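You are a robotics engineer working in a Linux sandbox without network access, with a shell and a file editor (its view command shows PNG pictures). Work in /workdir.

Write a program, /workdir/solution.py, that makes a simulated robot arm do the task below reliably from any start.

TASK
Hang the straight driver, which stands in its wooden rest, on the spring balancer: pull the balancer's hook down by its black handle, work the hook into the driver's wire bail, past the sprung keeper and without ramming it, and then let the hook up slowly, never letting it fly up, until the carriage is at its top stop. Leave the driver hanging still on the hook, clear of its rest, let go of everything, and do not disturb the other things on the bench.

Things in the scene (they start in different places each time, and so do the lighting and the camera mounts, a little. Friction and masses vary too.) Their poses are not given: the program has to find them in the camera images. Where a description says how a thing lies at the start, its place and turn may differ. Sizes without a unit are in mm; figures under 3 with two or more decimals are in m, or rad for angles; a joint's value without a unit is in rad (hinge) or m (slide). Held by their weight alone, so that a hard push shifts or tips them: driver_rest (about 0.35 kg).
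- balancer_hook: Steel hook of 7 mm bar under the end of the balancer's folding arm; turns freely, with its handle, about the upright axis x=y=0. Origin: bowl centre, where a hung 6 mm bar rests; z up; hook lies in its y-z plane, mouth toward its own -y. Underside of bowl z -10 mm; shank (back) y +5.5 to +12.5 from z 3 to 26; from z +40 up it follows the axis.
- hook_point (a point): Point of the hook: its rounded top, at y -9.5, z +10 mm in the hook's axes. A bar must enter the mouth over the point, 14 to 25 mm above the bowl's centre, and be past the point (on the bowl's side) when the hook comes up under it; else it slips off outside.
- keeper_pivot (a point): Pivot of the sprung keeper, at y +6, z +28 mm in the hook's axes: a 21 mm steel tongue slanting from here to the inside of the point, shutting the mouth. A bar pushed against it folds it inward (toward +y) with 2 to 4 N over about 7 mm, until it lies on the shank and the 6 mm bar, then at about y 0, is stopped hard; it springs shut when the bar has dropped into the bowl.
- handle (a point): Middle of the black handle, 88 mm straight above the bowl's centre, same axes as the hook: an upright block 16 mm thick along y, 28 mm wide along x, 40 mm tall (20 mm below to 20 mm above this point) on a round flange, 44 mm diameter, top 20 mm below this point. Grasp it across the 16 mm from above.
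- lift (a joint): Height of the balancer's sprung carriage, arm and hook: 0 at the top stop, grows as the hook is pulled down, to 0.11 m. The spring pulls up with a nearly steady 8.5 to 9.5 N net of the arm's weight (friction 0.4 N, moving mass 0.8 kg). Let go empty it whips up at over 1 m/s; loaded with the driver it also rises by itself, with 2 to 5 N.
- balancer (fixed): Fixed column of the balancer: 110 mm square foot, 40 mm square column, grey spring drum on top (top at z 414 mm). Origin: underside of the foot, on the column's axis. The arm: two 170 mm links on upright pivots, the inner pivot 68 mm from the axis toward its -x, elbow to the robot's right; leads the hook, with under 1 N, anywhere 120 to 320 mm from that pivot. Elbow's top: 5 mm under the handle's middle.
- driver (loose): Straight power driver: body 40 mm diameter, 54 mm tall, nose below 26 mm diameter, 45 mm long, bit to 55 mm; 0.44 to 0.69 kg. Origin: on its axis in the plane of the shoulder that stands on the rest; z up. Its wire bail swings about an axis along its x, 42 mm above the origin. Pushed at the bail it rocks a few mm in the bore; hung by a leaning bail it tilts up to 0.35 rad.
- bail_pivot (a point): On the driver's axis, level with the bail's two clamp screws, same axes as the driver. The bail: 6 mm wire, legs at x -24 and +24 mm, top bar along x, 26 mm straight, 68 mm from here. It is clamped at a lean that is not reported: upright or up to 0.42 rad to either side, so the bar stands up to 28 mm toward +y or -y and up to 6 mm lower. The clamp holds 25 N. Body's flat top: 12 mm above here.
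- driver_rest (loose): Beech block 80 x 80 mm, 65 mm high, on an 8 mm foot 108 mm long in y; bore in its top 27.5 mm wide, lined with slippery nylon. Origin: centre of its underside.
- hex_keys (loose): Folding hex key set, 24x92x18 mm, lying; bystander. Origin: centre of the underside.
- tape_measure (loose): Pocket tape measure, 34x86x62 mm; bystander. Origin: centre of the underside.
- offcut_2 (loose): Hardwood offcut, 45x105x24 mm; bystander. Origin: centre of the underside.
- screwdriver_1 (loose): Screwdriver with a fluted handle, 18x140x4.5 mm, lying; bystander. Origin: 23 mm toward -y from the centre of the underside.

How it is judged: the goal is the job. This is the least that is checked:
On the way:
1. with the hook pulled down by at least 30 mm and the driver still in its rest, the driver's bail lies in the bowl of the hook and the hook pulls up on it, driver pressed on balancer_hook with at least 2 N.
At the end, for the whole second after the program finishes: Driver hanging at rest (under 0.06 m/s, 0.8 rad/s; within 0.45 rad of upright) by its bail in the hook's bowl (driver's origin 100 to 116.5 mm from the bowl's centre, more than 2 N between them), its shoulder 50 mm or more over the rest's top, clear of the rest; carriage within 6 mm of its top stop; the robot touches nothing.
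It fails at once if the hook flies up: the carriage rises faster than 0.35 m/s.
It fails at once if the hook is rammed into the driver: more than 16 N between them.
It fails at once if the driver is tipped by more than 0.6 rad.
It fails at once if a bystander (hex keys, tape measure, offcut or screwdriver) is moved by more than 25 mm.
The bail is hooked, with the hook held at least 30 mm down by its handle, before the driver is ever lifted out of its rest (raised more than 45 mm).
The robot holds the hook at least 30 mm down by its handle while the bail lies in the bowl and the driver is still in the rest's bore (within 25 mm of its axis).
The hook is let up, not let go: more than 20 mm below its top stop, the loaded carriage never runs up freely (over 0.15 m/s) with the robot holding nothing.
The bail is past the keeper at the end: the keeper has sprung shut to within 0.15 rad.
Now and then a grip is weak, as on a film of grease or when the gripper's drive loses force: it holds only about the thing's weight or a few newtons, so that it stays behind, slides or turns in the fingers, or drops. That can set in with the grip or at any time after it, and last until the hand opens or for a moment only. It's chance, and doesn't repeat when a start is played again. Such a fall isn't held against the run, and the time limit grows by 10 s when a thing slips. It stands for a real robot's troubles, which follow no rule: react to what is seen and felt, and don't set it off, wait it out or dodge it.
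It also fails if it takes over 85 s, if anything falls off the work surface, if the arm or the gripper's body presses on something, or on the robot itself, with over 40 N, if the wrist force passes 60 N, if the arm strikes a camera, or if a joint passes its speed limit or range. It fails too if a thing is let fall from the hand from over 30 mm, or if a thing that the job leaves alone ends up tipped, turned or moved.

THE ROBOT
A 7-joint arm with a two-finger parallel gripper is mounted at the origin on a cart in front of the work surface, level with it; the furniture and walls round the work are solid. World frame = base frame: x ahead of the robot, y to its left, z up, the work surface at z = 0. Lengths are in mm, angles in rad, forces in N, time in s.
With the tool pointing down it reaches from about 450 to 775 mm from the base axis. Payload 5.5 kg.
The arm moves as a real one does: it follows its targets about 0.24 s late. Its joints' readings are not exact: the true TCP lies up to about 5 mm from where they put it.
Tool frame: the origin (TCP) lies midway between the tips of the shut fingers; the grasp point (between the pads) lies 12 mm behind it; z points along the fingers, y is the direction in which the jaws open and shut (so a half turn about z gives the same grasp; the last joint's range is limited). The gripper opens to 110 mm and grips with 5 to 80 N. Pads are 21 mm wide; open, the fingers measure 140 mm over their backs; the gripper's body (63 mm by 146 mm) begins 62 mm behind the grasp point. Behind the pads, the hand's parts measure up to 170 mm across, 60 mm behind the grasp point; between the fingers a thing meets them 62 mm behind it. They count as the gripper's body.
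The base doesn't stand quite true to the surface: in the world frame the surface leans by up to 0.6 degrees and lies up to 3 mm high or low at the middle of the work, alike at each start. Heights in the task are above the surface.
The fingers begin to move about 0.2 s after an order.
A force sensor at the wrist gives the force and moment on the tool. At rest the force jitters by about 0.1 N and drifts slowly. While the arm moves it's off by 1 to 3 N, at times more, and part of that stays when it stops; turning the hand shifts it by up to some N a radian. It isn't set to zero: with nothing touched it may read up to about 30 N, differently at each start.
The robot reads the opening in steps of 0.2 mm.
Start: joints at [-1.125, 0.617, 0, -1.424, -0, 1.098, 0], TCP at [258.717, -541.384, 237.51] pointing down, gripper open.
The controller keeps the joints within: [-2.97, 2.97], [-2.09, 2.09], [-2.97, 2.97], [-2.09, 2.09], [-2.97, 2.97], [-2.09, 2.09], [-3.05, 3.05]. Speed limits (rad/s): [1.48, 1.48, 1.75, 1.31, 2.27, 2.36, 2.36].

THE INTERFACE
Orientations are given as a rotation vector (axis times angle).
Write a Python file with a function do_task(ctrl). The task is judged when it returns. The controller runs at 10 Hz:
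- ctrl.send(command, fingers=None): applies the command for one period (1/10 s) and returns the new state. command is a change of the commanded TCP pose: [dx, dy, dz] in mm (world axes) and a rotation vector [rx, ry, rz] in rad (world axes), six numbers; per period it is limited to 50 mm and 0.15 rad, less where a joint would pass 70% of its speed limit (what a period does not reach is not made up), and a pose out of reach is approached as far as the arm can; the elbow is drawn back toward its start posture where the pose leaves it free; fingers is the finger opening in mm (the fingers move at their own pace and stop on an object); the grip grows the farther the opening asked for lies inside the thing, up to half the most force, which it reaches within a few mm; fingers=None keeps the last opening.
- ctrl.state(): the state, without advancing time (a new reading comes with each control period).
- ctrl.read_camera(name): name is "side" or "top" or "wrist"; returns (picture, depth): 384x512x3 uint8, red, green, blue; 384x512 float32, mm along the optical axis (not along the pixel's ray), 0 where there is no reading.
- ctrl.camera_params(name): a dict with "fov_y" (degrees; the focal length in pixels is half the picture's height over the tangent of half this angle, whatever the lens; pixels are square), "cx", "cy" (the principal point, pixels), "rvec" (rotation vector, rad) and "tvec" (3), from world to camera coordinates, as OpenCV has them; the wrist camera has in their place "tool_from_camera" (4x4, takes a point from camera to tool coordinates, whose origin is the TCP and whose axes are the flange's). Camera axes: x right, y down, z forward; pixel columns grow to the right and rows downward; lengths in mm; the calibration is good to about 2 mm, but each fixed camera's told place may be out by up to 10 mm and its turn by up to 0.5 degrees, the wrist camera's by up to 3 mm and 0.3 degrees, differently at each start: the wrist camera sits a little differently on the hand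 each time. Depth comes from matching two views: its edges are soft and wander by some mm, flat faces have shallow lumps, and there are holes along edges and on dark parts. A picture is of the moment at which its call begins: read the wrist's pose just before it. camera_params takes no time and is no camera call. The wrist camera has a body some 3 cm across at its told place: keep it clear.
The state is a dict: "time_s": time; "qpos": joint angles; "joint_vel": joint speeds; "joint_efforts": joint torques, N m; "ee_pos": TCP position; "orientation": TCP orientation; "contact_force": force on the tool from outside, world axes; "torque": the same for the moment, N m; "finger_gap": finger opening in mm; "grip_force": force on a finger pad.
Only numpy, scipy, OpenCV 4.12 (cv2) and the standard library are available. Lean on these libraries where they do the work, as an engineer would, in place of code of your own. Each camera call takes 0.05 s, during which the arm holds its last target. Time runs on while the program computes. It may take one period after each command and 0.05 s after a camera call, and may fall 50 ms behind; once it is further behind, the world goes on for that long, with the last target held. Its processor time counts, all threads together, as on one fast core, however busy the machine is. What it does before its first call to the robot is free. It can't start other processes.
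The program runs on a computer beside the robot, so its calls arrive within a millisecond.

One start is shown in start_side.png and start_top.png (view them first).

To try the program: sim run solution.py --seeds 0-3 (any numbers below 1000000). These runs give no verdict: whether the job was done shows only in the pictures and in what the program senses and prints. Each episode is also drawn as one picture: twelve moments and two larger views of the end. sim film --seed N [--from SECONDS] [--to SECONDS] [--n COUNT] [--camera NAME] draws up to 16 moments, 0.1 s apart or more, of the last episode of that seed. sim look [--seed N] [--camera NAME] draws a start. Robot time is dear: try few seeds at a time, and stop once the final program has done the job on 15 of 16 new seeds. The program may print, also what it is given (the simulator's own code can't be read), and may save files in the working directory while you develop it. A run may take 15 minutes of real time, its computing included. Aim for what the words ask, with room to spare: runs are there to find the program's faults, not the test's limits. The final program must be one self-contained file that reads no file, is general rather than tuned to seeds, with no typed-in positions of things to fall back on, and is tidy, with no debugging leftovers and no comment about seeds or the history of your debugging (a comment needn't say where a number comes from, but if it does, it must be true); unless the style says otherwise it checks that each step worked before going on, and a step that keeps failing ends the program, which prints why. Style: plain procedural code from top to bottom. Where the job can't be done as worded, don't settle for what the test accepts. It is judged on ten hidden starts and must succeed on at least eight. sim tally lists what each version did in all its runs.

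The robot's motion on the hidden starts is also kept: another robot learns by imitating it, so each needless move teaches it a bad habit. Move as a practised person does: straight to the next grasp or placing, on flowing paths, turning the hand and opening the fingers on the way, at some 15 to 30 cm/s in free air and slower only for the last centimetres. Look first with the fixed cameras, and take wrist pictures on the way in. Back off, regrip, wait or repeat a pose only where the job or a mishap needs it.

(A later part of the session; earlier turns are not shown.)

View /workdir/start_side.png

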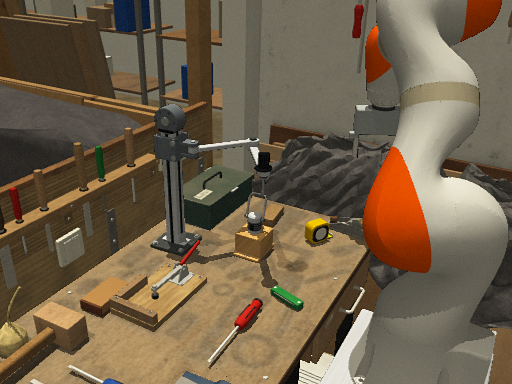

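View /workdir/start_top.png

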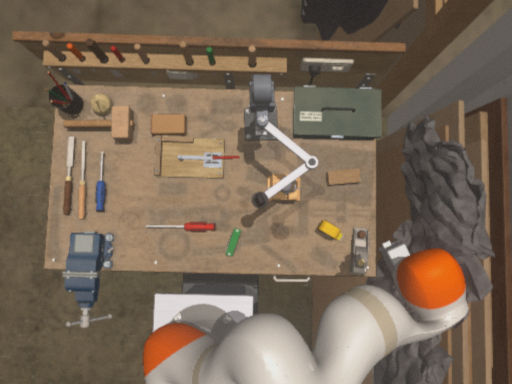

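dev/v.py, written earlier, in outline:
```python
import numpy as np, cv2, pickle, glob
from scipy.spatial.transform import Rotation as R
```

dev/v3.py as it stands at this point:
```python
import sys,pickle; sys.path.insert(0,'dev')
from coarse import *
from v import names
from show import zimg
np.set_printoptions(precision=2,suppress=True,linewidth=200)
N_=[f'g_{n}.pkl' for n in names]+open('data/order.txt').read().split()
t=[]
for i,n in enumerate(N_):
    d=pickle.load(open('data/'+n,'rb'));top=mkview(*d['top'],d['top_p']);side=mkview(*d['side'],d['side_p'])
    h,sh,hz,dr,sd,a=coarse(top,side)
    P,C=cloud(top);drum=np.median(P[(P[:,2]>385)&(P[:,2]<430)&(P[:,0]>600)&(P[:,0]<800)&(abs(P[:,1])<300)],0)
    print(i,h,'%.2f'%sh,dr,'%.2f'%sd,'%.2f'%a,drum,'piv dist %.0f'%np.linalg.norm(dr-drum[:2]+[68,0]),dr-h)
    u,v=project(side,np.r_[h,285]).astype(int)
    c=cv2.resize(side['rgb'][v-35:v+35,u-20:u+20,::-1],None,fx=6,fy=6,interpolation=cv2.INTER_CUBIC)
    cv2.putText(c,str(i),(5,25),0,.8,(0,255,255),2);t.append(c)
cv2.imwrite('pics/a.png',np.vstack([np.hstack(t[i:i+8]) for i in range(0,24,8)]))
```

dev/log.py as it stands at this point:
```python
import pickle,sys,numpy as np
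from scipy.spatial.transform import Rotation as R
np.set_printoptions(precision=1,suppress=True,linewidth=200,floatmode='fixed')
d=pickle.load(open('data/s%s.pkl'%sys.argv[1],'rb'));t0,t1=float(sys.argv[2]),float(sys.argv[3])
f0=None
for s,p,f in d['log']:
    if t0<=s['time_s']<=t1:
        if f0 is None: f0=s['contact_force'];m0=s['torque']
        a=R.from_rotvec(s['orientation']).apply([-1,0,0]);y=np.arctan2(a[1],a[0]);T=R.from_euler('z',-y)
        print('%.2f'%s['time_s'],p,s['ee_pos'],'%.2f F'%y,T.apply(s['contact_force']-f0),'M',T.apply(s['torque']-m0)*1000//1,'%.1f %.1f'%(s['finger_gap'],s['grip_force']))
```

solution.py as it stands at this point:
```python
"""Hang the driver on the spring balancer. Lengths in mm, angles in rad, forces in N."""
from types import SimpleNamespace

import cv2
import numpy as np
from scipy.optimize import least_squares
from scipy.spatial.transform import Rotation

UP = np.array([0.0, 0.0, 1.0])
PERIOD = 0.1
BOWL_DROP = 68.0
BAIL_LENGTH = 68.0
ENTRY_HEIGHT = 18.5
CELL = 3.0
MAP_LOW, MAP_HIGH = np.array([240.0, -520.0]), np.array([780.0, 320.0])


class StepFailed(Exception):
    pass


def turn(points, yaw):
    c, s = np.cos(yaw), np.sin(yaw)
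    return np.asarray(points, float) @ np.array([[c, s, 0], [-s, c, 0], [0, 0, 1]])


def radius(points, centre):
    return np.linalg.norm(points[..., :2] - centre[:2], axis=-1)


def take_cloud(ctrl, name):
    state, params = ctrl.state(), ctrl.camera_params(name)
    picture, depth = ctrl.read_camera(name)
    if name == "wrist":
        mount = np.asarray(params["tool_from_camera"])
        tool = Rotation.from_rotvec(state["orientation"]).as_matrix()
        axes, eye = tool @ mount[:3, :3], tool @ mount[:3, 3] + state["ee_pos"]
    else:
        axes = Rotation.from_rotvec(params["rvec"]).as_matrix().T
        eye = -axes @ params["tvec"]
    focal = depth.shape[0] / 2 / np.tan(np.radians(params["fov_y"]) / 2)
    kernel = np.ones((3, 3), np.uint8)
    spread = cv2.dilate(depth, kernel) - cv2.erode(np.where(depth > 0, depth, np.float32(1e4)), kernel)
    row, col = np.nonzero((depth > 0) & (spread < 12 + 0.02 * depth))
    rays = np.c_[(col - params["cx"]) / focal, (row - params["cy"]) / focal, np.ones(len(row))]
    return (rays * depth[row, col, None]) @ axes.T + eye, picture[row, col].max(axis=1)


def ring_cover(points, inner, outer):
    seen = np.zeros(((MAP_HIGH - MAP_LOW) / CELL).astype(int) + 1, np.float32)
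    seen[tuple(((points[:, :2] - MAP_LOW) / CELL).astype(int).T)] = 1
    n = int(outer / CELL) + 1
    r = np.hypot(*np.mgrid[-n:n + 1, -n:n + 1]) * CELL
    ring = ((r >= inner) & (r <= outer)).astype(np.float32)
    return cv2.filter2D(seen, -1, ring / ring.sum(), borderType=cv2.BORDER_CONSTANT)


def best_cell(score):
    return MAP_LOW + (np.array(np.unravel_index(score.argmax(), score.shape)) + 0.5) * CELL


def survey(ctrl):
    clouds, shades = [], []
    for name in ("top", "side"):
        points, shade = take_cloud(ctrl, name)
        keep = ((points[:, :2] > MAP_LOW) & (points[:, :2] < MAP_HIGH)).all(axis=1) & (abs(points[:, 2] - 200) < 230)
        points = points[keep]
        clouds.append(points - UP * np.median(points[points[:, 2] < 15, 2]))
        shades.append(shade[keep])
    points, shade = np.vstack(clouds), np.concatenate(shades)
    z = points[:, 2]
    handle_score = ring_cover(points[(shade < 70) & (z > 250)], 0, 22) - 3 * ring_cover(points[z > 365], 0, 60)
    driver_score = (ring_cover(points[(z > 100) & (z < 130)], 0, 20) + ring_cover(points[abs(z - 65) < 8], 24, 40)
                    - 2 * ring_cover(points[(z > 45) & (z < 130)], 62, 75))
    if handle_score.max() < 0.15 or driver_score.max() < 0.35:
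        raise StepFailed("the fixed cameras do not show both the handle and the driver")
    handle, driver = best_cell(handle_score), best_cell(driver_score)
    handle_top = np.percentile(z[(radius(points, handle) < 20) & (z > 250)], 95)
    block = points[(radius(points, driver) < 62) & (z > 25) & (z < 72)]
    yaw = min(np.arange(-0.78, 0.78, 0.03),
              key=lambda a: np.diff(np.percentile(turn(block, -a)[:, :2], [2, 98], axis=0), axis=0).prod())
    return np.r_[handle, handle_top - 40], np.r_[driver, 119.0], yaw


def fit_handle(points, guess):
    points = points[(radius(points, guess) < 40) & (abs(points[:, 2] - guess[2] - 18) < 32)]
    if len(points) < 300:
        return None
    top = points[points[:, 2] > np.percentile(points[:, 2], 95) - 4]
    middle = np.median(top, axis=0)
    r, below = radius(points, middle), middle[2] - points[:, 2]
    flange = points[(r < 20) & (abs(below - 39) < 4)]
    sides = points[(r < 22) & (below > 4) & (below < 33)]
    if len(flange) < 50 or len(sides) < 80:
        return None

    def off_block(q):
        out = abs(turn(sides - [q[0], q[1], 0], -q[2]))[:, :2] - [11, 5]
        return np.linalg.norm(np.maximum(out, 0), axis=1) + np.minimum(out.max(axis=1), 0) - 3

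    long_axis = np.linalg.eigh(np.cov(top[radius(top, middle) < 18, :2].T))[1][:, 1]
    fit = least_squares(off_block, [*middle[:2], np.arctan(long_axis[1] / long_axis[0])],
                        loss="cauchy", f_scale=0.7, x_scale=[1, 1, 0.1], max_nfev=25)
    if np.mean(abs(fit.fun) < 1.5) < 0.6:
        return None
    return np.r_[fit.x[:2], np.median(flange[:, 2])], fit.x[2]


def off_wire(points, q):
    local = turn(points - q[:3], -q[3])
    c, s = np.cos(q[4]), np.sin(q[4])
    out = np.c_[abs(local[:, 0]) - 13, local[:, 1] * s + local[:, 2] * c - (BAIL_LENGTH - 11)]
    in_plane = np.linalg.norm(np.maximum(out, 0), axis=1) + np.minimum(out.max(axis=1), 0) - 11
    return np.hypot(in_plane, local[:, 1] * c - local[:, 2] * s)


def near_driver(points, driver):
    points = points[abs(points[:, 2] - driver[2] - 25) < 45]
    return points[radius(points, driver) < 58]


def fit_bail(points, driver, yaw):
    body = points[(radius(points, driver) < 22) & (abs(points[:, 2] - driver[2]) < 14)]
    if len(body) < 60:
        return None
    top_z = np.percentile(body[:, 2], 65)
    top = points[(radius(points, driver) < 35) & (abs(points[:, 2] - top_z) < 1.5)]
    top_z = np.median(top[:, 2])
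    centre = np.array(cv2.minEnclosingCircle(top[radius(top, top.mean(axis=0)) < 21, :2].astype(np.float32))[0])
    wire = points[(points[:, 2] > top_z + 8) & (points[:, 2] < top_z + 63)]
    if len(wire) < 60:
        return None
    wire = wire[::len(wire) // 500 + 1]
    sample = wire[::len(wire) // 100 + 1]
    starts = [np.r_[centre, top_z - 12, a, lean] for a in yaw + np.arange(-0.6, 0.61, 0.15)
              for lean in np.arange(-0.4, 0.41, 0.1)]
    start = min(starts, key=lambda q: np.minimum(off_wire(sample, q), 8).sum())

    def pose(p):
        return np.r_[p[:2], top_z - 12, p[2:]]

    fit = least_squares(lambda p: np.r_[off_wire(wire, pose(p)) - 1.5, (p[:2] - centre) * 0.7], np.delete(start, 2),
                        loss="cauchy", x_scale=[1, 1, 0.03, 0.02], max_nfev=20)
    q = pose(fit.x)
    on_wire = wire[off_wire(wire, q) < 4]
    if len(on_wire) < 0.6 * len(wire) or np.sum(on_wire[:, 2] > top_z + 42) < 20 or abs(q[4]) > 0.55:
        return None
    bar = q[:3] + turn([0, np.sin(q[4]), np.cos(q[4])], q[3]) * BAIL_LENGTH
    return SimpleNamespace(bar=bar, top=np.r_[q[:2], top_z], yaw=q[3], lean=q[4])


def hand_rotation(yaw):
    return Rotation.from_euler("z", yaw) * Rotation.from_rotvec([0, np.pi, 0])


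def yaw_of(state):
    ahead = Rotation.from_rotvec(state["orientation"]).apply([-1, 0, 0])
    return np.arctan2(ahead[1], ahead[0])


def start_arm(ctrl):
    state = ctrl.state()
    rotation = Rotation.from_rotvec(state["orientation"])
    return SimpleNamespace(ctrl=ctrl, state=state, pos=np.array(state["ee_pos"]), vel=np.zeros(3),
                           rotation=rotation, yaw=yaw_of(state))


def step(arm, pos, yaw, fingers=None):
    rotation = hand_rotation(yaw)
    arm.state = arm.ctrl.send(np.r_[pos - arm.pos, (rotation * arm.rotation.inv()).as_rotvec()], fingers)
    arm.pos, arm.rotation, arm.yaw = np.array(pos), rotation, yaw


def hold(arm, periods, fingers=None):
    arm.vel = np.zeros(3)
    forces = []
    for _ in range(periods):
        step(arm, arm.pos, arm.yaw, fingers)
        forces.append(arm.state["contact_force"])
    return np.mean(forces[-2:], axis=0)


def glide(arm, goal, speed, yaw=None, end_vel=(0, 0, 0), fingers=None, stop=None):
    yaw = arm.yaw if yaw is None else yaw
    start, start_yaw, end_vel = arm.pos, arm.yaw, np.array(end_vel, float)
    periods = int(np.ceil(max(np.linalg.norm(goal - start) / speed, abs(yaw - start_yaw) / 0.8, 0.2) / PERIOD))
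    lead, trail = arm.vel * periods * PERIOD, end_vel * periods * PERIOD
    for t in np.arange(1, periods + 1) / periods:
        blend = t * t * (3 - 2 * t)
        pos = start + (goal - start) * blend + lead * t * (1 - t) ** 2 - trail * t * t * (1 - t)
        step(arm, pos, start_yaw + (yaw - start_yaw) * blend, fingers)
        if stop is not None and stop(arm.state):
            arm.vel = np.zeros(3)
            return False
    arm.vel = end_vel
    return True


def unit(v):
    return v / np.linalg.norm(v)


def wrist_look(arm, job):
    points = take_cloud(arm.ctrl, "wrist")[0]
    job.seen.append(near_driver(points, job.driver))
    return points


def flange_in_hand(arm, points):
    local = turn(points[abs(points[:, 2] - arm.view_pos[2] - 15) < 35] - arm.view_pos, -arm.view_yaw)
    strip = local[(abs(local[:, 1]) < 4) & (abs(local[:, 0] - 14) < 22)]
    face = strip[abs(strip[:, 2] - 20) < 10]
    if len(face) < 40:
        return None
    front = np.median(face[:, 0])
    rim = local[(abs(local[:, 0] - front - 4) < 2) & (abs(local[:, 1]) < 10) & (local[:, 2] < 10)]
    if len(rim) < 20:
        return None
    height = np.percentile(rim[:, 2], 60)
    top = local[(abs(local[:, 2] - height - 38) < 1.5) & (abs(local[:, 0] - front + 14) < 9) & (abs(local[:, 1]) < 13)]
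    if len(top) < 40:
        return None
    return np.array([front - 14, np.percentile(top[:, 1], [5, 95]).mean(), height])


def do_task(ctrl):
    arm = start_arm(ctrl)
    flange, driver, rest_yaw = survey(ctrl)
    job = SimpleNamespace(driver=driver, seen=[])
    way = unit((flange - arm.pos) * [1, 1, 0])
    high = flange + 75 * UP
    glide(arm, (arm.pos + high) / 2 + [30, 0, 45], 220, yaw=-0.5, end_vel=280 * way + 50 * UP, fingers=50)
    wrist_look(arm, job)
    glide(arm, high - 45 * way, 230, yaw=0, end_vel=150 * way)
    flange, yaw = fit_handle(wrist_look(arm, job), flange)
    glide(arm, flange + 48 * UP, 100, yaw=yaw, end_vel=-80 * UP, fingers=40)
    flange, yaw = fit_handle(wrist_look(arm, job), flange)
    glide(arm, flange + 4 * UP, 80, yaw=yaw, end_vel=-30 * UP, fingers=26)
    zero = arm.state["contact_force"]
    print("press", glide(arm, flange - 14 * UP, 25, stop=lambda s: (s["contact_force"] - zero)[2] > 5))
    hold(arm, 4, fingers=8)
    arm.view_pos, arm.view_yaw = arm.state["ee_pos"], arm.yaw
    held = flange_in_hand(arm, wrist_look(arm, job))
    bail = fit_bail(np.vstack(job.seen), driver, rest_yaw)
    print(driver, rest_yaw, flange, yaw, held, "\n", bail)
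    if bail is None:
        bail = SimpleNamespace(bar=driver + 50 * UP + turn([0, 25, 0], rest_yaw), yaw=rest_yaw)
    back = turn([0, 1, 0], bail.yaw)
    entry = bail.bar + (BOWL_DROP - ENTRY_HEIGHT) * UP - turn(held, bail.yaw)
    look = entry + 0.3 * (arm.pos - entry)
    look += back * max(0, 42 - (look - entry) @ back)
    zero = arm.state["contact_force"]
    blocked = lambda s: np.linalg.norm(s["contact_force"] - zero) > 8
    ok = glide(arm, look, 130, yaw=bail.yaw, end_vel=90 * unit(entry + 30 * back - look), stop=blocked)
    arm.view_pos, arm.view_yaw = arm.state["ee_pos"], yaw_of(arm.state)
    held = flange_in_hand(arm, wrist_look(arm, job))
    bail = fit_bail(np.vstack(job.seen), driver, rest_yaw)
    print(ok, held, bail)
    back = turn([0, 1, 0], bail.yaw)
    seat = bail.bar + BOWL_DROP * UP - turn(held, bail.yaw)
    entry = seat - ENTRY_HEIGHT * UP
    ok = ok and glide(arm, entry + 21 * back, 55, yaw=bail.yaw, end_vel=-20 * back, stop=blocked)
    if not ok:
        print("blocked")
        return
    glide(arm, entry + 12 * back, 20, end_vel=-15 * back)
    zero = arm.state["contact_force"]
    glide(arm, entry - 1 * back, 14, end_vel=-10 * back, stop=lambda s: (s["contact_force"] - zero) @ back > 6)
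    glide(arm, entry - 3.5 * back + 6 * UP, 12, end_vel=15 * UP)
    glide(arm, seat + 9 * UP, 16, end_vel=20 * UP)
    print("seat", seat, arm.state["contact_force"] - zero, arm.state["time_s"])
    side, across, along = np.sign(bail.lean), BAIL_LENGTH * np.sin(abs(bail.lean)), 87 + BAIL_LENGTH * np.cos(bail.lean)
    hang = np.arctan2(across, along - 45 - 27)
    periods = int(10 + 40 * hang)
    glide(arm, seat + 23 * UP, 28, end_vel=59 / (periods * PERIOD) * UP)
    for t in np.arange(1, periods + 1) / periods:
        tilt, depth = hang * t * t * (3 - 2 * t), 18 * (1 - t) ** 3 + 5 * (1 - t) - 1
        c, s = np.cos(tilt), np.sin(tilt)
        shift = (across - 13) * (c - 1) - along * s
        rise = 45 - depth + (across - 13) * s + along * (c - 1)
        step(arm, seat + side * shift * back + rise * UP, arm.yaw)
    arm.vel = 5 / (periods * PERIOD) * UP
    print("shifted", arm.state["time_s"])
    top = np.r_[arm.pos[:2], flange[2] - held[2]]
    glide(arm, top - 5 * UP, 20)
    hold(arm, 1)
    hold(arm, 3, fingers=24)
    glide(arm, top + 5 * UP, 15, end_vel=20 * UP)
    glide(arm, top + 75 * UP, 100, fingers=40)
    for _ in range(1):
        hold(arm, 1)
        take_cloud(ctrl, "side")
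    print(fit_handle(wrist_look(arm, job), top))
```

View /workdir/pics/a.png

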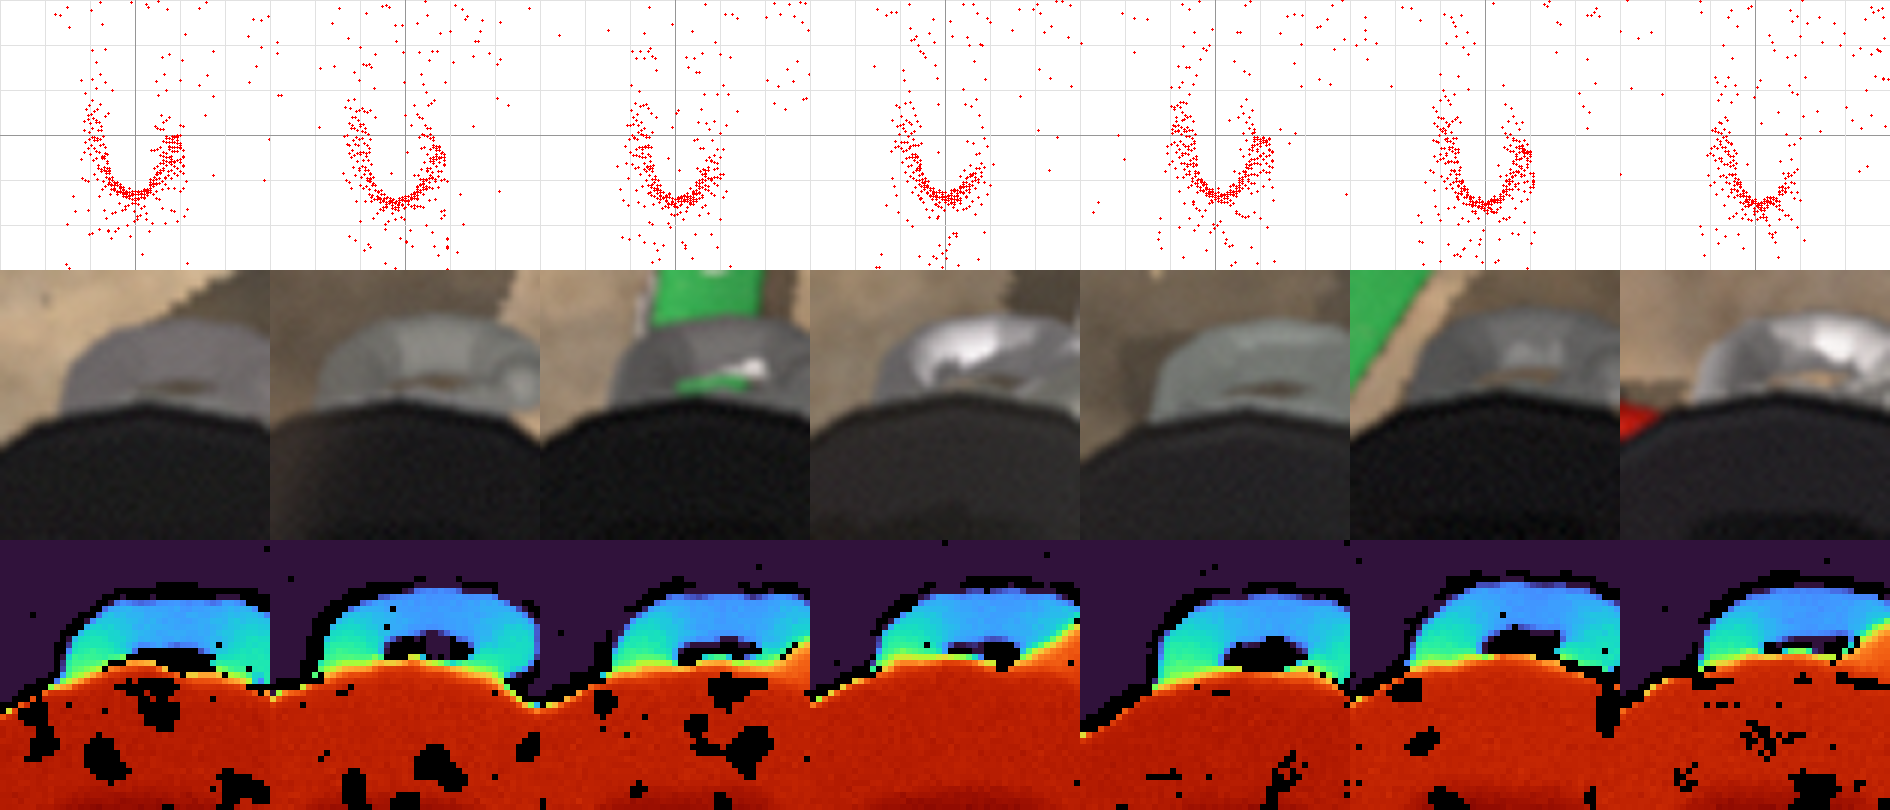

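```bash
cd /workdir; cat > solution.py <<'E'
"""Hang the straight driver on the spring balancer.

The fixed cameras give the rough places of handle and driver; wrist pictures taken on the way give the exact ones.
The handle is gripped with the fingertips on its flange, so that the spring presses it into the hand.
Lengths are in mm, angles in rad, forces in N. A yaw is a turn about the upright; at yaw 0 the jaws open along y.
"""
from types import SimpleNamespace

import cv2
import numpy as np
from scipy.optimize import least_squares
from scipy.spatial.transform import Rotation

UP = np.array([0.0, 0.0, 1.0])
PERIOD = 0.1
TRIES = 3

HANDLE_THICKNESS = 16.0
BOWL_DROP = 68.0        # bowl's centre below the top of the handle's flange
ENTRY_HEIGHT = 18.5     # bar above the bowl's centre as it enters the mouth
REST_HEIGHT = 65.0
BODY_HEIGHT = 54.0      # driver's flat top above its shoulder
PIVOT_HEIGHT = 42.0     # bail's pivot above the shoulder
MASS_HEIGHT = 27.0      # centre of mass above the shoulder: a bail leaning 0.42 then tilts the driver by 0.35
NOSE_LENGTH = 45.0
NOSE_RADIUS = 13.0
BAIL_LENGTH = 68.0
LEAST_LOAD = 2.8        # well under the lightest driver's weight

CELL = 3.0              # the fixed cameras' map of the bench
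MAP_LOW, MAP_HIGH = np.array([220.0, -560.0]), np.array([780.0, 320.0])


class StepFailed(Exception):
    """A step that cannot be put right."""


# ---------------------------------------------------------------- geometry

def turn(points, yaw):
    c, s = np.cos(yaw), np.sin(yaw)
    return np.asarray(points, float) @ np.array([[c, s, 0], [-s, c, 0], [0, 0, 1]])


def unit(vector):
    return vector / np.linalg.norm(vector)


def radius(points, centre):
    """Level distance from an upright axis."""
    return np.linalg.norm(points[..., :2] - centre[:2], axis=-1)


def off_rounded_box(out, corner):
    """Signed distance from a rounded rectangle, given how far points lie outside its corners' centres."""
    return np.linalg.norm(np.maximum(out, 0), axis=1) + np.minimum(out.max(axis=1), 0) - corner


def yaw_of(state):
    ahead = Rotation.from_rotvec(state["orientation"]).apply([-1, 0, 0])
    return np.arctan2(ahead[1], ahead[0])


# ---------------------------------------------------------------- seeing

def take_cloud(ctrl, name):
    """World points of one picture and their brightness, without the smeared points along edges."""
    state, params = ctrl.state(), ctrl.camera_params(name)
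    picture, depth = ctrl.read_camera(name)
    if name == "wrist":
        mount = np.asarray(params["tool_from_camera"])
        tool = Rotation.from_rotvec(state["orientation"]).as_matrix()
        axes, eye = tool @ mount[:3, :3], tool @ mount[:3, 3] + state["ee_pos"]
    else:
        axes = Rotation.from_rotvec(params["rvec"]).as_matrix().T
        eye = -axes @ params["tvec"]
    focal = depth.shape[0] / 2 / np.tan(np.radians(params["fov_y"]) / 2)
    kernel = np.ones((3, 3), np.uint8)
    spread = cv2.dilate(depth, kernel) - cv2.erode(np.where(depth > 0, depth, np.float32(1e4)), kernel)
    row, col = np.nonzero((depth > 0) & (spread < 12 + 0.02 * depth))
    rays = np.c_[(col - params["cx"]) / focal, (row - params["cy"]) / focal, np.ones(len(row))]
    return (rays * depth[row, col, None]) @ axes.T + eye, cv2.cvtColor(picture, cv2.COLOR_RGB2GRAY)[row, col]


def ring_cover(points, inner, outer):
    """For each map cell, the share of a ring round it that holds points."""
    seen = np.zeros(((MAP_HIGH - MAP_LOW) / CELL).astype(int) + 1, np.float32)
    seen[tuple(((points[:, :2] - MAP_LOW) / CELL).astype(int).T)] = 1
    n = int(outer / CELL) + 1
    r = np.hypot(*np.mgrid[-n:n + 1, -n:n + 1]) * CELL
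    ring = ((r >= inner) & (r <= outer)).astype(np.float32)
    return cv2.filter2D(seen, -1, ring / ring.sum(), borderType=cv2.BORDER_CONSTANT)


def best_cell(score):
    return MAP_LOW + (np.array(np.unravel_index(score.argmax(), score.shape)) + 0.5) * CELL


def survey(ctrl):
    """Rough middles of the handle's flange and of the driver's top, from the fixed cameras."""
    clouds, shades = [], []
    for name in ("top", "side"):
        points, shade = take_cloud(ctrl, name)
        keep = ((points > np.r_[MAP_LOW, -30]) & (points < np.r_[MAP_HIGH, 430])).all(axis=1)
        points = points[keep]
        clouds.append(points - UP * np.median(points[points[:, 2] < 15, 2]))
        shades.append(shade[keep])
    points, shade = np.vstack(clouds), np.concatenate(shades)
    z, body_top = points[:, 2], REST_HEIGHT + BODY_HEIGHT
    # The handle is a dark disc high up with nothing taller beside it; the driver stands on a free-standing block.
    handle_score = ring_cover(points[(shade < 70) & (z > 250)], 0, 22) - 3 * ring_cover(points[z > 365], 0, 60)
    driver_score = (ring_cover(points[abs(z - body_top + 4) < 15], 0, 20)
                    + ring_cover(points[abs(z - REST_HEIGHT) < 8], 24, 40)
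                    - 2 * ring_cover(points[(z > 45) & (z < 130)], 62, 75))
    if handle_score.max() < 0.15 or driver_score.max() < 0.35:
        raise StepFailed("the fixed cameras do not show both the handle and the driver")
    handle = best_cell(handle_score)
    handle_top = np.percentile(z[(radius(points, handle) < 22) & (z > 250)], 95)
    return np.r_[handle, handle_top - 40], np.r_[best_cell(driver_score), body_top]


def fit_handle(points, guess):
    """Middle of the flange's top and the handle's yaw, or None."""
    points = points[abs(points[:, 2] - guess[2] - 18) < 32]
    points = points[radius(points, guess) < 40]
    if len(points) < 300:
        return None
    top = points[points[:, 2] > np.percentile(points[:, 2], 95) - 4]
    middle = np.median(top, axis=0)
    r, below = radius(points, middle), middle[2] - points[:, 2]
    flange = points[(r < 20) & (abs(below - 39) < 4)]
    sides = points[(r < 22) & (below > 4) & (below < 33)]
    if len(flange) < 50 or len(sides) < 80:
        return None

    def off_block(q):
        return off_rounded_box(abs(turn(sides - [q[0], q[1], 0], -q[2]))[:, :2] - [11, 5], 3)

    long_axis = np.linalg.eigh(np.cov(top[radius(top, middle) < 18, :2].T))[1][:, 1]
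    fit = least_squares(off_block, [*middle[:2], np.arctan(long_axis[1] / long_axis[0])],
                        loss="cauchy", f_scale=0.7, x_scale=[1, 1, 0.1], max_nfev=25)
    if np.mean(abs(fit.fun) < 1.5) < 0.6:
        return None
    return np.r_[fit.x[:2], np.median(flange[:, 2])], fit.x[2]


def fit_held_flange(local):
    """Middle of the gripped flange's top, from points in the hand's level axes, or None."""
    face = local[(abs(local - [14, 0, 20]) < [22, 4, 10]).all(axis=1)]
    if len(face) < 40:
        return None
    front = np.median(face[:, 0])
    rim = local[(abs(local - [front + 4, 0, -5]) < [2, 10, 15]).all(axis=1)]
    if len(rim) < 20:
        return None
    height = np.percentile(rim[:, 2], 60)
    top = local[(abs(local - [front - 14, 0, height + 38]) < [9, 13, 1.5]).all(axis=1)]
    if len(top) < 40:
        return None
    return np.array([front - 14, np.percentile(top[:, 1], [5, 95]).mean(), height])


def shank_side(hook):
    """+1 or -1: the side of the hand's y on which the hook, seen under the flange, rises above its point."""
    upper = hook[(abs(hook - [0, 0, 17 - BOWL_DROP]) < [7, 14, 5]).all(axis=1), 1]
    return -1 if np.sum(upper < -6.5) > np.sum(upper > 6.5) + 4 else 1


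def off_wire(points, pivot, yaw, lean):
    """Distance from the middle line of the bail's wire."""
    local = turn(points - pivot, -yaw)
    c, s = np.cos(lean), np.sin(lean)
    out = np.c_[abs(local[:, 0]) - 13, local[:, 1] * s + local[:, 2] * c - (BAIL_LENGTH - 11)]
    return np.hypot(off_rounded_box(out, 11), local[:, 1] * c - local[:, 2] * s)


def fit_bail(points, guess):
    """Middle of the bail's bar, its yaw and its lean toward its own +y, or None."""
    body = points[(radius(points, guess) < 22) & (abs(points[:, 2] - guess[2]) < 14)]
    if len(body) < 60:
        return None
    top = points[(radius(points, guess) < 35) & (abs(points[:, 2] - np.percentile(body[:, 2], 65)) < 1.5)]
    top = top[radius(top, np.median(top, axis=0)) < 21]
    if len(top) < 40:
        return None
    centre, top_z = np.array(cv2.minEnclosingCircle(top[:, :2].astype(np.float32))[0]), np.median(top[:, 2])
    pivot_z = top_z - BODY_HEIGHT + PIVOT_HEIGHT
    wire = points[(points[:, 2] > top_z + 8) & (points[:, 2] < top_z + 63)]
    if len(wire) < 60:
        return None
    wire = wire[::len(wire) // 500 + 1]
    sample = wire[::len(wire) // 100 + 1]
    starts = [(yaw, lean) for yaw in np.linspace(-1.5, 1.5, 21) for lean in np.linspace(-0.4, 0.4, 9)]
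    start = min(starts, key=lambda q: np.minimum(off_wire(sample, np.r_[centre, pivot_z], *q), 8).sum())

    def misfit(q):
        return np.r_[off_wire(wire, np.r_[q[:2], pivot_z], q[2], q[3]) - 1.5, q[:2] - centre]

    x, y, yaw, lean = least_squares(misfit, np.r_[centre, start], loss="cauchy", x_scale=[1, 1, 0.03, 0.02],
                                    max_nfev=20).x
    pivot = np.array([x, y, pivot_z])
    on_wire = wire[off_wire(wire, pivot, yaw, lean) < 4]
    if len(on_wire) < 0.6 * len(wire) or np.sum(on_wire[:, 2] > top_z + 42) < 20 or abs(lean) > 0.55:
        return None
    return SimpleNamespace(bar=pivot + BAIL_LENGTH * turn([0, np.sin(lean), np.cos(lean)], yaw), yaw=yaw, lean=lean)


def wrist_look(arm, job):
    """Take a wrist picture, and keep what it shows of the driver."""
    points = take_cloud(arm.ctrl, "wrist")[0]
    level = points[abs(points[:, 2] - job.driver[2] - 25) < 45]
    job.driver_views.append(level[radius(level, job.driver) < 58])
    return points


def look_at_handle(arm, job):
    found = fit_handle(wrist_look(arm, job), job.flange)
    if found is not None:
        job.flange, job.handle_yaw = found
    return found is not None


def look_in_hand(arm, job):
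    """Measure where the flange sits in the hand. Returns the points round it, or None if it is not in place."""
    points = wrist_look(arm, job) - arm.state["ee_pos"]
    local = turn(points[abs(points[:, 2] + 15) < 65], -yaw_of(arm.state))
    local = local[radius(local, np.zeros(2)) < 40]
    held = fit_held_flange(local)
    if held is None or abs(held).max() > 7:
        return None
    job.held = held
    return local - held


# ---------------------------------------------------------------- moving

def start_arm(ctrl):
    """The commanded pose and velocity, with the latest state."""
    state = ctrl.state()
    return SimpleNamespace(ctrl=ctrl, state=state, pos=np.array(state["ee_pos"]), vel=np.zeros(3),
                           rotation=Rotation.from_rotvec(state["orientation"]), yaw=yaw_of(state))


def step(arm, pos, yaw, fingers=None):
    rotation = Rotation.from_rotvec(yaw * UP) * Rotation.from_rotvec([0, np.pi, 0])
    arm.state = arm.ctrl.send(np.r_[pos - arm.pos, (rotation * arm.rotation.inv()).as_rotvec()], fingers)
    arm.pos, arm.rotation, arm.yaw = np.array(pos), rotation, yaw


def hold(arm, periods, fingers=None):
    arm.vel = np.zeros(3)
    for _ in range(periods):
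        step(arm, arm.pos, arm.yaw, fingers)


def halt(arm):
    """Take the target back to where the lagging hand is."""
    step(arm, arm.state["ee_pos"], yaw_of(arm.state))
    hold(arm, 2)


def glide(arm, goal, speed, yaw=None, end_vel=(0, 0, 0), fingers=None, until=None):
    """Follow a cubic from the present velocity to goal. Returns the states on the way, or None if until() ended it."""
    yaw = arm.yaw if yaw is None else yaw
    start, start_yaw, end_vel = arm.pos, arm.yaw, np.array(end_vel, float)
    periods = int(np.ceil(max(np.linalg.norm(goal - start) / speed, abs(yaw - start_yaw) / 0.8, 0.2) / PERIOD))
    lead, trail = arm.vel * periods * PERIOD, end_vel * periods * PERIOD
    states = []
    for t in np.arange(1, periods + 1) / periods:
        blend = t * t * (3 - 2 * t)
        pos = start + (goal - start) * blend + lead * t * (1 - t) ** 2 - trail * t * t * (1 - t)
        step(arm, pos, start_yaw + (yaw - start_yaw) * blend, fingers)
        states.append(arm.state)
        if until is not None and until():
            arm.vel = np.zeros(3)
            return None
    arm.vel = end_vel
    return states


def force_guard(arm, limit):
    """A test of whether the wrist force has changed from now by more than limit."""
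    zero = arm.state["contact_force"]
    return lambda: np.linalg.norm(arm.state["contact_force"] - zero) > limit


def grip_is_firm(arm):
    return arm.state["grip_force"] > 15 and abs(arm.state["finger_gap"] - HANDLE_THICKNESS) < 2


def load(job, state):
    """Weight on the hook: how much less than the empty hook the flange presses up on the hand."""
    return job.empty_pull - state["contact_force"][2]


# ---------------------------------------------------------------- the steps

def reach_handle(arm, job):
    """Sweep in over the driver to just short of the handle, looking on the way."""
    above = job.flange + 75 * UP
    way = unit((above - arm.pos) * [1, 1, 0])
    glide(arm, (arm.pos + above) / 2 + [30, 0, 45], 210, yaw=arm.yaw / 2, end_vel=270 * way + 50 * UP, fingers=50)
    wrist_look(arm, job)
    glide(arm, above - 45 * way, 230, yaw=0, end_vel=150 * way)
    look_at_handle(arm, job)


def press_and_grip(arm, job):
    """Set the fingertips on the flange and close them on the handle."""
    if not glide(arm, job.flange + 8 * UP, 80, yaw=job.handle_yaw, end_vel=-35 * UP, fingers=26,
                 until=force_guard(arm, 6)):
        return False
    if glide(arm, job.flange - 14 * UP, 30, until=force_guard(arm, 5)):
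        return False
    for _ in range(8):
        hold(arm, 1, fingers=8)
        if grip_is_firm(arm):
            break
    hook = look_in_hand(arm, job)
    if hook is None or not grip_is_firm(arm):
        return False
    job.side = shank_side(hook)
    return True


def grasp_handle(arm, job):
    for _ in range(TRIES):
        glide(arm, job.flange + 48 * UP, 100, yaw=job.handle_yaw, end_vel=-80 * UP, fingers=40)
        if look_at_handle(arm, job) and press_and_grip(arm, job):
            return
        print("No good hold of the handle.")
        let_go(arm, job)
    raise StepFailed("the handle could not be found or gripped")


def seat_pose(job, bail):
    """The hand's place with the bar in the bowl, and the level direction from the hook's mouth to its back."""
    return bail.bar + BOWL_DROP * UP - turn(job.held, bail.yaw), turn([0, job.side, 0], bail.yaw)


def bring_hook(arm, job):
    """Pull the hook down and bring its mouth before the bar. Returns what went wrong, or None."""
    blocked = force_guard(arm, 8)

    def trouble():
        return blocked() or not grip_is_firm(arm)

    # Until the bail has been seen, it is taken to lean as far as it can toward the hook.
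    bail = (fit_bail(np.vstack(job.driver_views), job.driver)
            or SimpleNamespace(bar=job.driver + [0, 28 * job.side, 50], yaw=0.0))
    seat, back = seat_pose(job, bail)
    entry = seat - ENTRY_HEIGHT * UP
    if (arm.pos - entry) @ back < 25 and not glide(arm, entry + 50 * back + 55 * UP, 150, yaw=bail.yaw, until=trouble):
        return "the hook was held up, or the grip gave, on the way over the bail"
    view = entry + 0.25 * (arm.pos - entry)
    view += back * max(0, 42 - (view - entry) @ back)
    if not glide(arm, view, 140, yaw=bail.yaw, end_vel=90 * unit(entry + 28 * back - view), until=trouble):
        return "the hook was held up, or the grip gave, on the way down"
    if look_in_hand(arm, job) is None:
        return "the handle has slid in the fingers"
    job.bail = fit_bail(np.vstack(job.driver_views), job.driver)
    if job.bail is None:
        return "the bail was not seen"
    seat, back = seat_pose(job, job.bail)
    if not glide(arm, seat - ENTRY_HEIGHT * UP + 22 * back, 60, yaw=job.bail.yaw, end_vel=-25 * back, until=trouble):
        return "the hook was held up, or the grip gave, before the bail"
    if look_in_hand(arm, job) is None:
        return "the handle has slid in the fingers"
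    return None


def thread_hook(arm, job):
    """Push the mouth over the bar, then come up under it. Returns what went wrong, or None."""
    seat, back = seat_pose(job, job.bail)
    entry = seat - ENTRY_HEIGHT * UP
    jammed = force_guard(arm, 7)
    states = glide(arm, entry + 12 * back, 20, end_vel=-15 * back, until=jammed)
    # The push goes a little past the bar's place, because the driver rocks away from the keeper.
    if not (states and glide(arm, entry - back, 14, end_vel=-10 * back, until=jammed)
            and glide(arm, entry - 3.5 * back + 6 * UP, 12, end_vel=15 * UP, until=jammed)):
        halt(arm)
        glide(arm, arm.pos + 45 * back, 50)
        return "the hook met something hard"
    job.empty_pull = np.mean([state["contact_force"][2] for state in states])
    states = glide(arm, seat + 10 * UP, 17, end_vel=20 * UP)
    weight = np.mean([load(job, state) for state in states[-2:]])
    if weight < LEAST_LOAD:
        glide(arm, arm.pos + 45 * back, 50)
        return "the hook came up empty"
    if any(load(job, state) < 0.6 * weight and state["ee_pos"][2] > seat[2] - 6 for state in states):
        return None
    # The weight came early. A bar in the bowl is set down just below the seat; one perched on the point is not.
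    glide(arm, seat - 4 * UP, 12)
    hold(arm, 4)
    if load(job, arm.state) < 0.5 * weight:
        return None
    glide(arm, entry, 12)
    glide(arm, entry + 45 * back, 40)
    return "the bar sat on the hook's point"


def hook_bail(arm, job):
    grasp_handle(arm, job)
    for tries_left in reversed(range(TRIES)):
        fault = bring_hook(arm, job)
        if fault:
            halt(arm)
        else:
            fault = thread_hook(arm, job)
            if not fault:
                return
            job.driver_views = []       # the driver may have been nudged
            hold(arm, 3)
        print("Not hooked:", fault)
        if tries_left and not (grip_is_firm(arm) and look_in_hand(arm, job) is not None):
            let_go(arm, job)
            grasp_handle(arm, job)
    let_go(arm, job)
    raise StepFailed("the bail could not be hooked: " + fault)


def lift_out(arm, job):
    """Let the driver up out of the bore.

    Hung by a leaning bail it wants to tilt, and would swing out as its nose left the bore. So over the nose's last
    centimetres the hook is led across until the driver, turning about the nose's end, hangs as it will when free.
    """
    seat, _ = seat_pose(job, job.bail)
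    toward_lean = turn([0, np.sign(job.bail.lean), 0], job.bail.yaw)
    across = BAIL_LENGTH * np.sin(abs(job.bail.lean))
    height = PIVOT_HEIGHT + BAIL_LENGTH * np.cos(job.bail.lean)
    hanging_tilt = np.arctan2(across, height - MASS_HEIGHT)
    periods = int(8 + 40 * hanging_tilt)

    def hand_at(t):
        tilt = hanging_tilt * t * t * (3 - 2 * t)
        nose_depth = 18 * (1 - t) ** 3 + 5 * (1 - t) - 1
        c, s = np.cos(tilt), np.sin(tilt)
        out, up = across - NOSE_RADIUS, height + NOSE_LENGTH        # the bar, from the edge of the nose's end
        rise = NOSE_LENGTH - nose_depth + out * s + up * (c - 1)
        return seat + (out * (c - 1) - up * s) * toward_lean + rise * UP

    glide(arm, hand_at(0), 28, end_vel=(hand_at(1 / periods) - hand_at(0)) / PERIOD)
    held_back = force_guard(arm, 7)
    for t in np.arange(1, periods + 1) / periods:
        step(arm, hand_at(t), arm.yaw)
        if held_back():
            halt(arm)
            break
    arm.vel = 5 * UP


def let_go(arm, job):
    """Let the hook up, open the fingers so that the flange follows their tips to the top stop, and lift clear."""
    top = np.r_[arm.pos[:2], job.flange[2] - job.held[2]]
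    to_go = top[2] - 11 - arm.pos[2]
    if to_go > 1:
        glide(arm, top - 11 * UP, np.clip(1.5 * to_go, 12, 50), end_vel=14 * UP)
    last_state = arm.state
    if arm.pos[2] < top[2] + 5:
        glide(arm, top + 7 * UP, 18, end_vel=25 * UP, fingers=24)
    glide(arm, top + 70 * UP, 90, fingers=40)
    job.flange = np.r_[top[:2], job.flange[2]]
    return last_state


def check_hanging(arm, job, top_height):
    """See that the hook is up and the driver's body hangs under it, and that it has stopped swinging."""
    if not look_at_handle(arm, job) or job.flange[2] < top_height - 7:
        raise StepFailed("the hook is not seen at its top stop")
    body = job.flange - (BOWL_DROP + BAIL_LENGTH + 10) * UP
    places = []
    for _ in range(100):
        hold(arm, 1)
        points = take_cloud(arm.ctrl, "side")[0]
        points = points[abs(points[:, 2] - body[2]) < 25]
        points = points[radius(points, body) < 50]
        if len(points) < 60:
            raise StepFailed("the driver is not seen under the hook")
        places.append(np.median(points[:, :2], axis=0))
        if len(places) >= 3 and np.ptp(places[-3:], axis=0).max() < 3:
            return
    raise StepFailed("the driver keeps swinging")


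def do_task(ctrl):
    try:
        flange, driver = survey(ctrl)
        arm = start_arm(ctrl)
        job = SimpleNamespace(flange=flange, handle_yaw=0.0, held=np.zeros(3), side=1,
                              driver=driver, driver_views=[], bail=None, empty_pull=0.0)
        reach_handle(arm, job)
        hook_bail(arm, job)
        lift_out(arm, job)
        top_height = job.flange[2]
        if load(job, let_go(arm, job)) < LEAST_LOAD:
            raise StepFailed("the driver came off the hook")
        check_hanging(arm, job, top_height)
        print("The driver hangs on the balancer.")
    except StepFailed as reason:
        print("Stopped:", reason)
E
cat > dev/off.py <<'E'
import sys,pickle,time,numpy as np; sys.path.insert(0,'.');sys.path.insert(0,'dev')
import solution as S
from types import SimpleNamespace as NS
np.set_printoptions(precision=2,suppress=True,linewidth=200)
class C:
    def __init__(s,sh): s.sh=sh
    def state(s): return s.cur[3] if hasattr(s,'cur') else None
    def camera_params(s,n): return s.cur[2] if n=='wrist' else [x for x in s.sh if x[0]==n][0][2]
    def read_camera(s,n): return s.cur[1] if n=='wrist' else [x for x in s.sh if x[0]==n][0][1]
if sys.argv[1]=='g':
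    from v import names
    for i,n in enumerate([f'g_{n}.pkl' for n in names]+open('data/order.txt').read().split()):
        d=pickle.load(open('data/'+n,'rb'));c=C([(k,d[k],d[k+'_p'],None) for k in('top','side')])
        sc=[];o=S.best_cell;S.best_cell=lambda s:(sc.append(s),o(s))[1]
        t=time.process_time();r=S.survey(c);S.best_cell=o
        def second(s):
            i,j=np.unravel_index(s.argmax(),s.shape);s=s.copy();s[max(0,i-20):i+20,max(0,j-20):j+20]=-9;return s.max()
        print(i,*r,['%.2f/%.2f'%(s.max(),second(s)) for s in sc],'%.2f'%(time.process_time()-t))
else:
  for n in sys.argv[1:]:
    d=pickle.load(open('data/s%s.pkl'%n,'rb'));c=C(d['shots']);f,dr=S.survey(c);job=NS(flange=f,driver=dr,driver_views=[]);print(n,dr)
    for x in d['shots']:
        if x[0]!='wrist' or (len(job.driver_views)>4 and (x[3]['finger_gap']>18)): continue
        c.cur=x;arm=NS(ctrl=c,state=x[3]);m=''
        if x[3]['finger_gap']<18:
            h=S.look_in_hand(arm,job)
            if h is not None:
                u=h[(abs(h-[0,0,17-68])<[7,14,5]).all(1),1];m='%s %d %d'%(job.held,(u>6.5).sum(),(u<-6.5).sum())
        else: S.wrist_look(arm,job)
        t=time.process_time();b=S.fit_bail(np.vstack(job.driver_views),dr);t=time.process_time()-t
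        b1=S.fit_bail(job.driver_views[-1],dr)
        F=lambda b:'None' if b is None else '%s %.2f %.2f'%(b.bar,b.yaw,b.lean)
        print('   %.1f'%x[3]['time_s'],len(job.driver_views[-1]),F(b),'|',F(b1),'%.3f'%t,m)
E
python3 dev/off.py g; python3 dev/off.py 3 19 2 20 13 22 11
```

```text
0 [428.5  -78.5  300.39] [ 566.5 -258.5  119. ] ['0.65/0.03', '1.01/0.71'] 0.29
1 [ 434.5  -135.5   299.31] [ 446.5 -351.5  119. ] ['0.58/0.02', '1.21/0.68'] 0.32
2 [455.5 -96.5 302.8] [ 461.5 -198.5  119. ] ['0.65/0.03', '1.40/0.69'] 0.29
3 [470.5  -54.5  300.22] [ 404.5 -258.5  119. ] ['0.50/0.07', '1.38/0.71'] 0.30
4 [509.5   -9.5  299.58] [ 428.5 -279.5  119. ] ['0.55/0.02', '1.28/0.62'] 0.28
5 [485.5  -42.5  300.62] [ 419.5 -240.5  119. ] ['0.55/0.05', '1.49/0.63'] 0.30
6 [ 455.5  -147.5   299.55] [ 455.5 -240.5  119. ] ['0.53/0.01', '1.23/0.73'] 0.29
7 [455.5  -93.5  300.63] [ 494.5 -213.5  119. ] ['0.56/0.03', '1.04/0.79'] 0.31
8 [ 395.5  -168.5   300.99] [ 413.5 -366.5  119. ] ['0.43/0.01', '1.21/0.64'] 0.30
9 [ 458.5  -180.5   298.94] [ 506.5 -306.5  119. ] ['0.56/0.02', '1.36/0.70'] 0.30
10 [506.5 -66.5 298.9] [ 530.5 -171.5  119. ] ['0.60/0.01', '0.91/0.72'] 0.29
11 [428.5 -51.5 298.7] [ 314.5 -279.5  119. ] ['0.54/0.05', '1.11/0.61'] 0.31
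12 [461.5  -39.5  299.64] [ 398.5 -282.5  119. ] ['0.59/0.04', '1.37/0.65'] 0.30
13 [464.5  -42.5  300.48] [ 389.5 -306.5  119. ] ['0.39/0.05', '1.27/0.56'] 0.29
14 [ 440.5  -129.5   301.01] [ 449.5 -204.5  119. ] ['0.60/0.03', '1.47/0.60'] 0.30
15 [488.5  -66.5  299.25] [ 437.5 -246.5  119. ] ['0.45/0.05', '1.47/0.69'] 0.30
16 [ 437.5  -126.5   300.62] [ 434.5 -222.5  119. ] ['0.64/0.06', '1.12/0.62'] 0.29
17 [428.5  -54.5  301.31] [ 476.5 -243.5  119. ] ['0.58/0.06', '1.00/0.61'] 0.30
18 [ 416.5  -102.5   299.88] [ 398.5 -198.5  119. ] ['0.63/0.02', '1.52/0.66'] 0.32
19 [467.5  -36.5  300.36] [ 563.5 -186.5  119. ] ['0.46/0.05', '0.97/0.59'] 0.30
20 [ 434.5  -108.5   301.36] [ 515.5 -234.5  119. ] ['0.64/0.01', '0.90/0.60'] 0.30
21 [428.5  -84.5  301.57] [ 440.5 -156.5  119. ] ['0.45/0.04', '1.35/0.53'] 0.30
22 [ 425.5  -108.5   299.08] [ 524.5 -423.5  119. ] ['0.49/0.05', '1.06/0.68'] 0.30
23 [434.5  -81.5  298.19] [ 530.5 -252.5  119. ] ['0.55/0.02', '0.86/0.64'] 0.29
3 [ 404.5 -258.5  119. ]
   1.5 1359 [ 403.41 -229.36  168.45] -0.05 0.30 | [ 403.41 -229.36  168.45] -0.05 0.30 0.093 
   2.5 713 [ 403.9  -229.09  168.31] -0.05 0.30 | [ 405.21 -228.85  168.37] -0.08 0.29 0.064 
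   3.2 524 [ 403.84 -228.97  168.44] -0.06 0.30 | [ 403.53 -228.43  168.93] -0.07 0.27 0.062 
   5.3 207 [ 403.95 -228.95  168.48] -0.06 0.29 | None 0.050 [ 0.34 -0.16  2.52] 11 1
   8.4 1638 [ 403.93 -229.12  168.63] -0.04 0.28 | [ 404.18 -229.01  168.97] 0.02 0.26 0.094 [ 0.23 -0.25  3.01] 9 0
   11.8 359 [ 403.93 -229.12  168.64] -0.04 0.28 | None 0.096 [ 0.3  -0.45  3.02] 0 0
   14.9 77 [ 403.93 -229.12  168.63] -0.04 0.28 | None 0.099 [ 0.22 -0.24  2.93] 0 0
19 [ 566.5 -186.5  119. ]
   1.6 1504 [ 547.22 -179.78  165.65] 0.44 0.28 | [ 547.22 -179.78  165.65] 0.44 0.28 0.096 
   2.6 517 [ 546.19 -178.98  165.65] 0.47 0.28 | [ 545.65 -178.69  166.05] 0.42 0.25 0.050 
   3.2 918 [ 546.01 -178.78  165.63] 0.46 0.28 | [ 545.48 -178.46  166.12] 0.44 0.23 0.062 
   5.3 1615 [ 545.99 -178.59  165.97] 0.47 0.25 | [ 545.98 -178.32  166.38] 0.43 0.22 0.068 [-0.19  1.67  1.43] 19 1
   8.1 2199 [ 546.39 -178.54  166.06] 0.43 0.25 | [ 547.16 -177.3   166.07] 0.35 0.25 0.064 [-0.17  1.36  0.7 ] 17 0
   11.5 2149 [ 546.53 -178.71  165.89] 0.43 0.27 | [ 549.52 -182.64  167.31] 0.34 0.23 0.082 [-0.17  3.44  0.47] 13 28
   14.6 2243 None | [ 547.67 -178.79  174.1 ] 0.34 0.25 0.111 [-0.19  1.46  0.52] 16 1
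2 [ 461.5 -198.5  119. ]
   1.4 1155 [ 453.21 -222.41  166.68] 0.03 -0.31 | [ 453.21 -222.41  166.68] 0.03 -0.31 0.063 
   2.4 324 [ 453.67 -222.33  166.48] 0.04 -0.32 | [ 455.48 -221.13  165.93] 0.09 -0.33 0.065 
   2.9 984 [ 453.79 -222.41  166.54] 0.05 -0.32 | [ 455.07 -224.36  166.93] 0.15 -0.31 0.052 
   4.5 1816 [ 454.19 -223.06  166.86] 0.10 -0.31 | [ 454.29 -223.15  167.28] 0.13 -0.29 0.093 [0.17 1.65 1.34] 5 0
   5.3 1851 [ 454.29 -223.13  166.79] 0.10 -0.31 | [ 454.92 -224.22  166.45] 0.13 -0.32 0.065 [0.17 1.58 1.2 ] 9 5
20 [ 515.5 -234.5  119. ]
   1.4 1685 [ 505.48 -230.49  169.8 ] 0.02 0.09 | [ 505.48 -230.49  169.8 ] 0.02 0.09 0.096 
   2.3 119 [ 505.45 -230.6   169.76] 0.02 0.08 | None 0.097 
   3.0 1088 [ 505.61 -230.6   169.51] 0.01 0.08 | [ 506.17 -230.63  169.17] 0.02 0.03 0.096 
   4.6 1832 [ 505.63 -230.81  169.32] 0.02 0.06 | [ 505.94 -230.7   169.13] 0.04 0.01 0.126 [0.86 0.   2.02] 6 0
   5.5 1706 [ 506.34 -230.86  169.33] 0.02 0.05 | [ 507.72 -230.7   169.36] 0.02 0.02 0.128 [ 0.83 -0.25  1.89] 8 0
13 [ 389.5 -303.5  119. ]
   1.5 961 [ 384.9  -318.85  170.6 ] -0.11 -0.03 | [ 384.9  -318.85  170.6 ] -0.11 -0.03 0.112 
   2.5 1017 [ 385.37 -318.74  170.83] -0.11 -0.04 | [ 386.41 -318.66  171.09] -0.12 -0.04 0.099 
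   3.1 1160 [ 385.53 -318.77  171.03] -0.11 -0.04 | [ 385.52 -318.85  171.47] -0.12 -0.03 0.094 
   4.7 770 [ 385.52 -318.78  171.21] -0.11 -0.04 | None 0.108 [-0.32 -1.55  3.01] 13 1
   6.3 2269 [ 386.33 -318.21  171.03] -0.11 -0.04 | [ 386.62 -317.94  170.9 ] -0.11 -0.05 0.096 [-0.31 -1.69  3.2 ] 12 0
22 [ 527.5 -426.5  119. ]
   1.4 246 None | None 0.001 
   2.2 1373 [ 526.44 -418.94  165.2 ] 0.00 0.06 | [ 526.86 -419.    165.33] -0.00 0.03 0.110 
   2.9 0 [ 526.44 -418.94  165.2 ] 0.00 0.06 | None 0.109 
   4.3 0 [ 526.44 -418.94  165.2 ] 0.00 0.06 | None 0.097 [ 0.2  -0.44  0.8 ] 15 2
   6.3 2637 [ 528.47 -418.82  165.69] 0.03 0.03 | [ 528.74 -418.89  165.85] 0.03 0.03 0.126 [ 0.34 -0.32  0.15] 0 0
11 [ 317.5 -279.5  119. ]
   1.5 1089 [ 327.04 -266.62  168.59] -0.21 0.17 | [ 327.04 -266.62  168.59] -0.21 0.17 0.082 
   2.5 726 [ 326.86 -267.44  169.22] -0.22 0.14 | [ 326.62 -267.91  169.91] -0.18 0.12 0.081 
   3.2 1122 [ 327.03 -267.32  169.66] -0.23 0.14 | [ 327.17 -267.35  170.69] -0.23 0.12 0.094 
   4.7 1613 [ 327.18 -267.16  170.14] -0.22 0.14 | None 0.115 [0.47 1.41 0.53] 4 0
   6.1 1718 [ 327.37 -266.63  169.8 ] -0.22 0.15 | [ 327.41 -266.58  169.31] -0.22 0.13 0.124 [0.55 1.38 0.85] 9 0
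```

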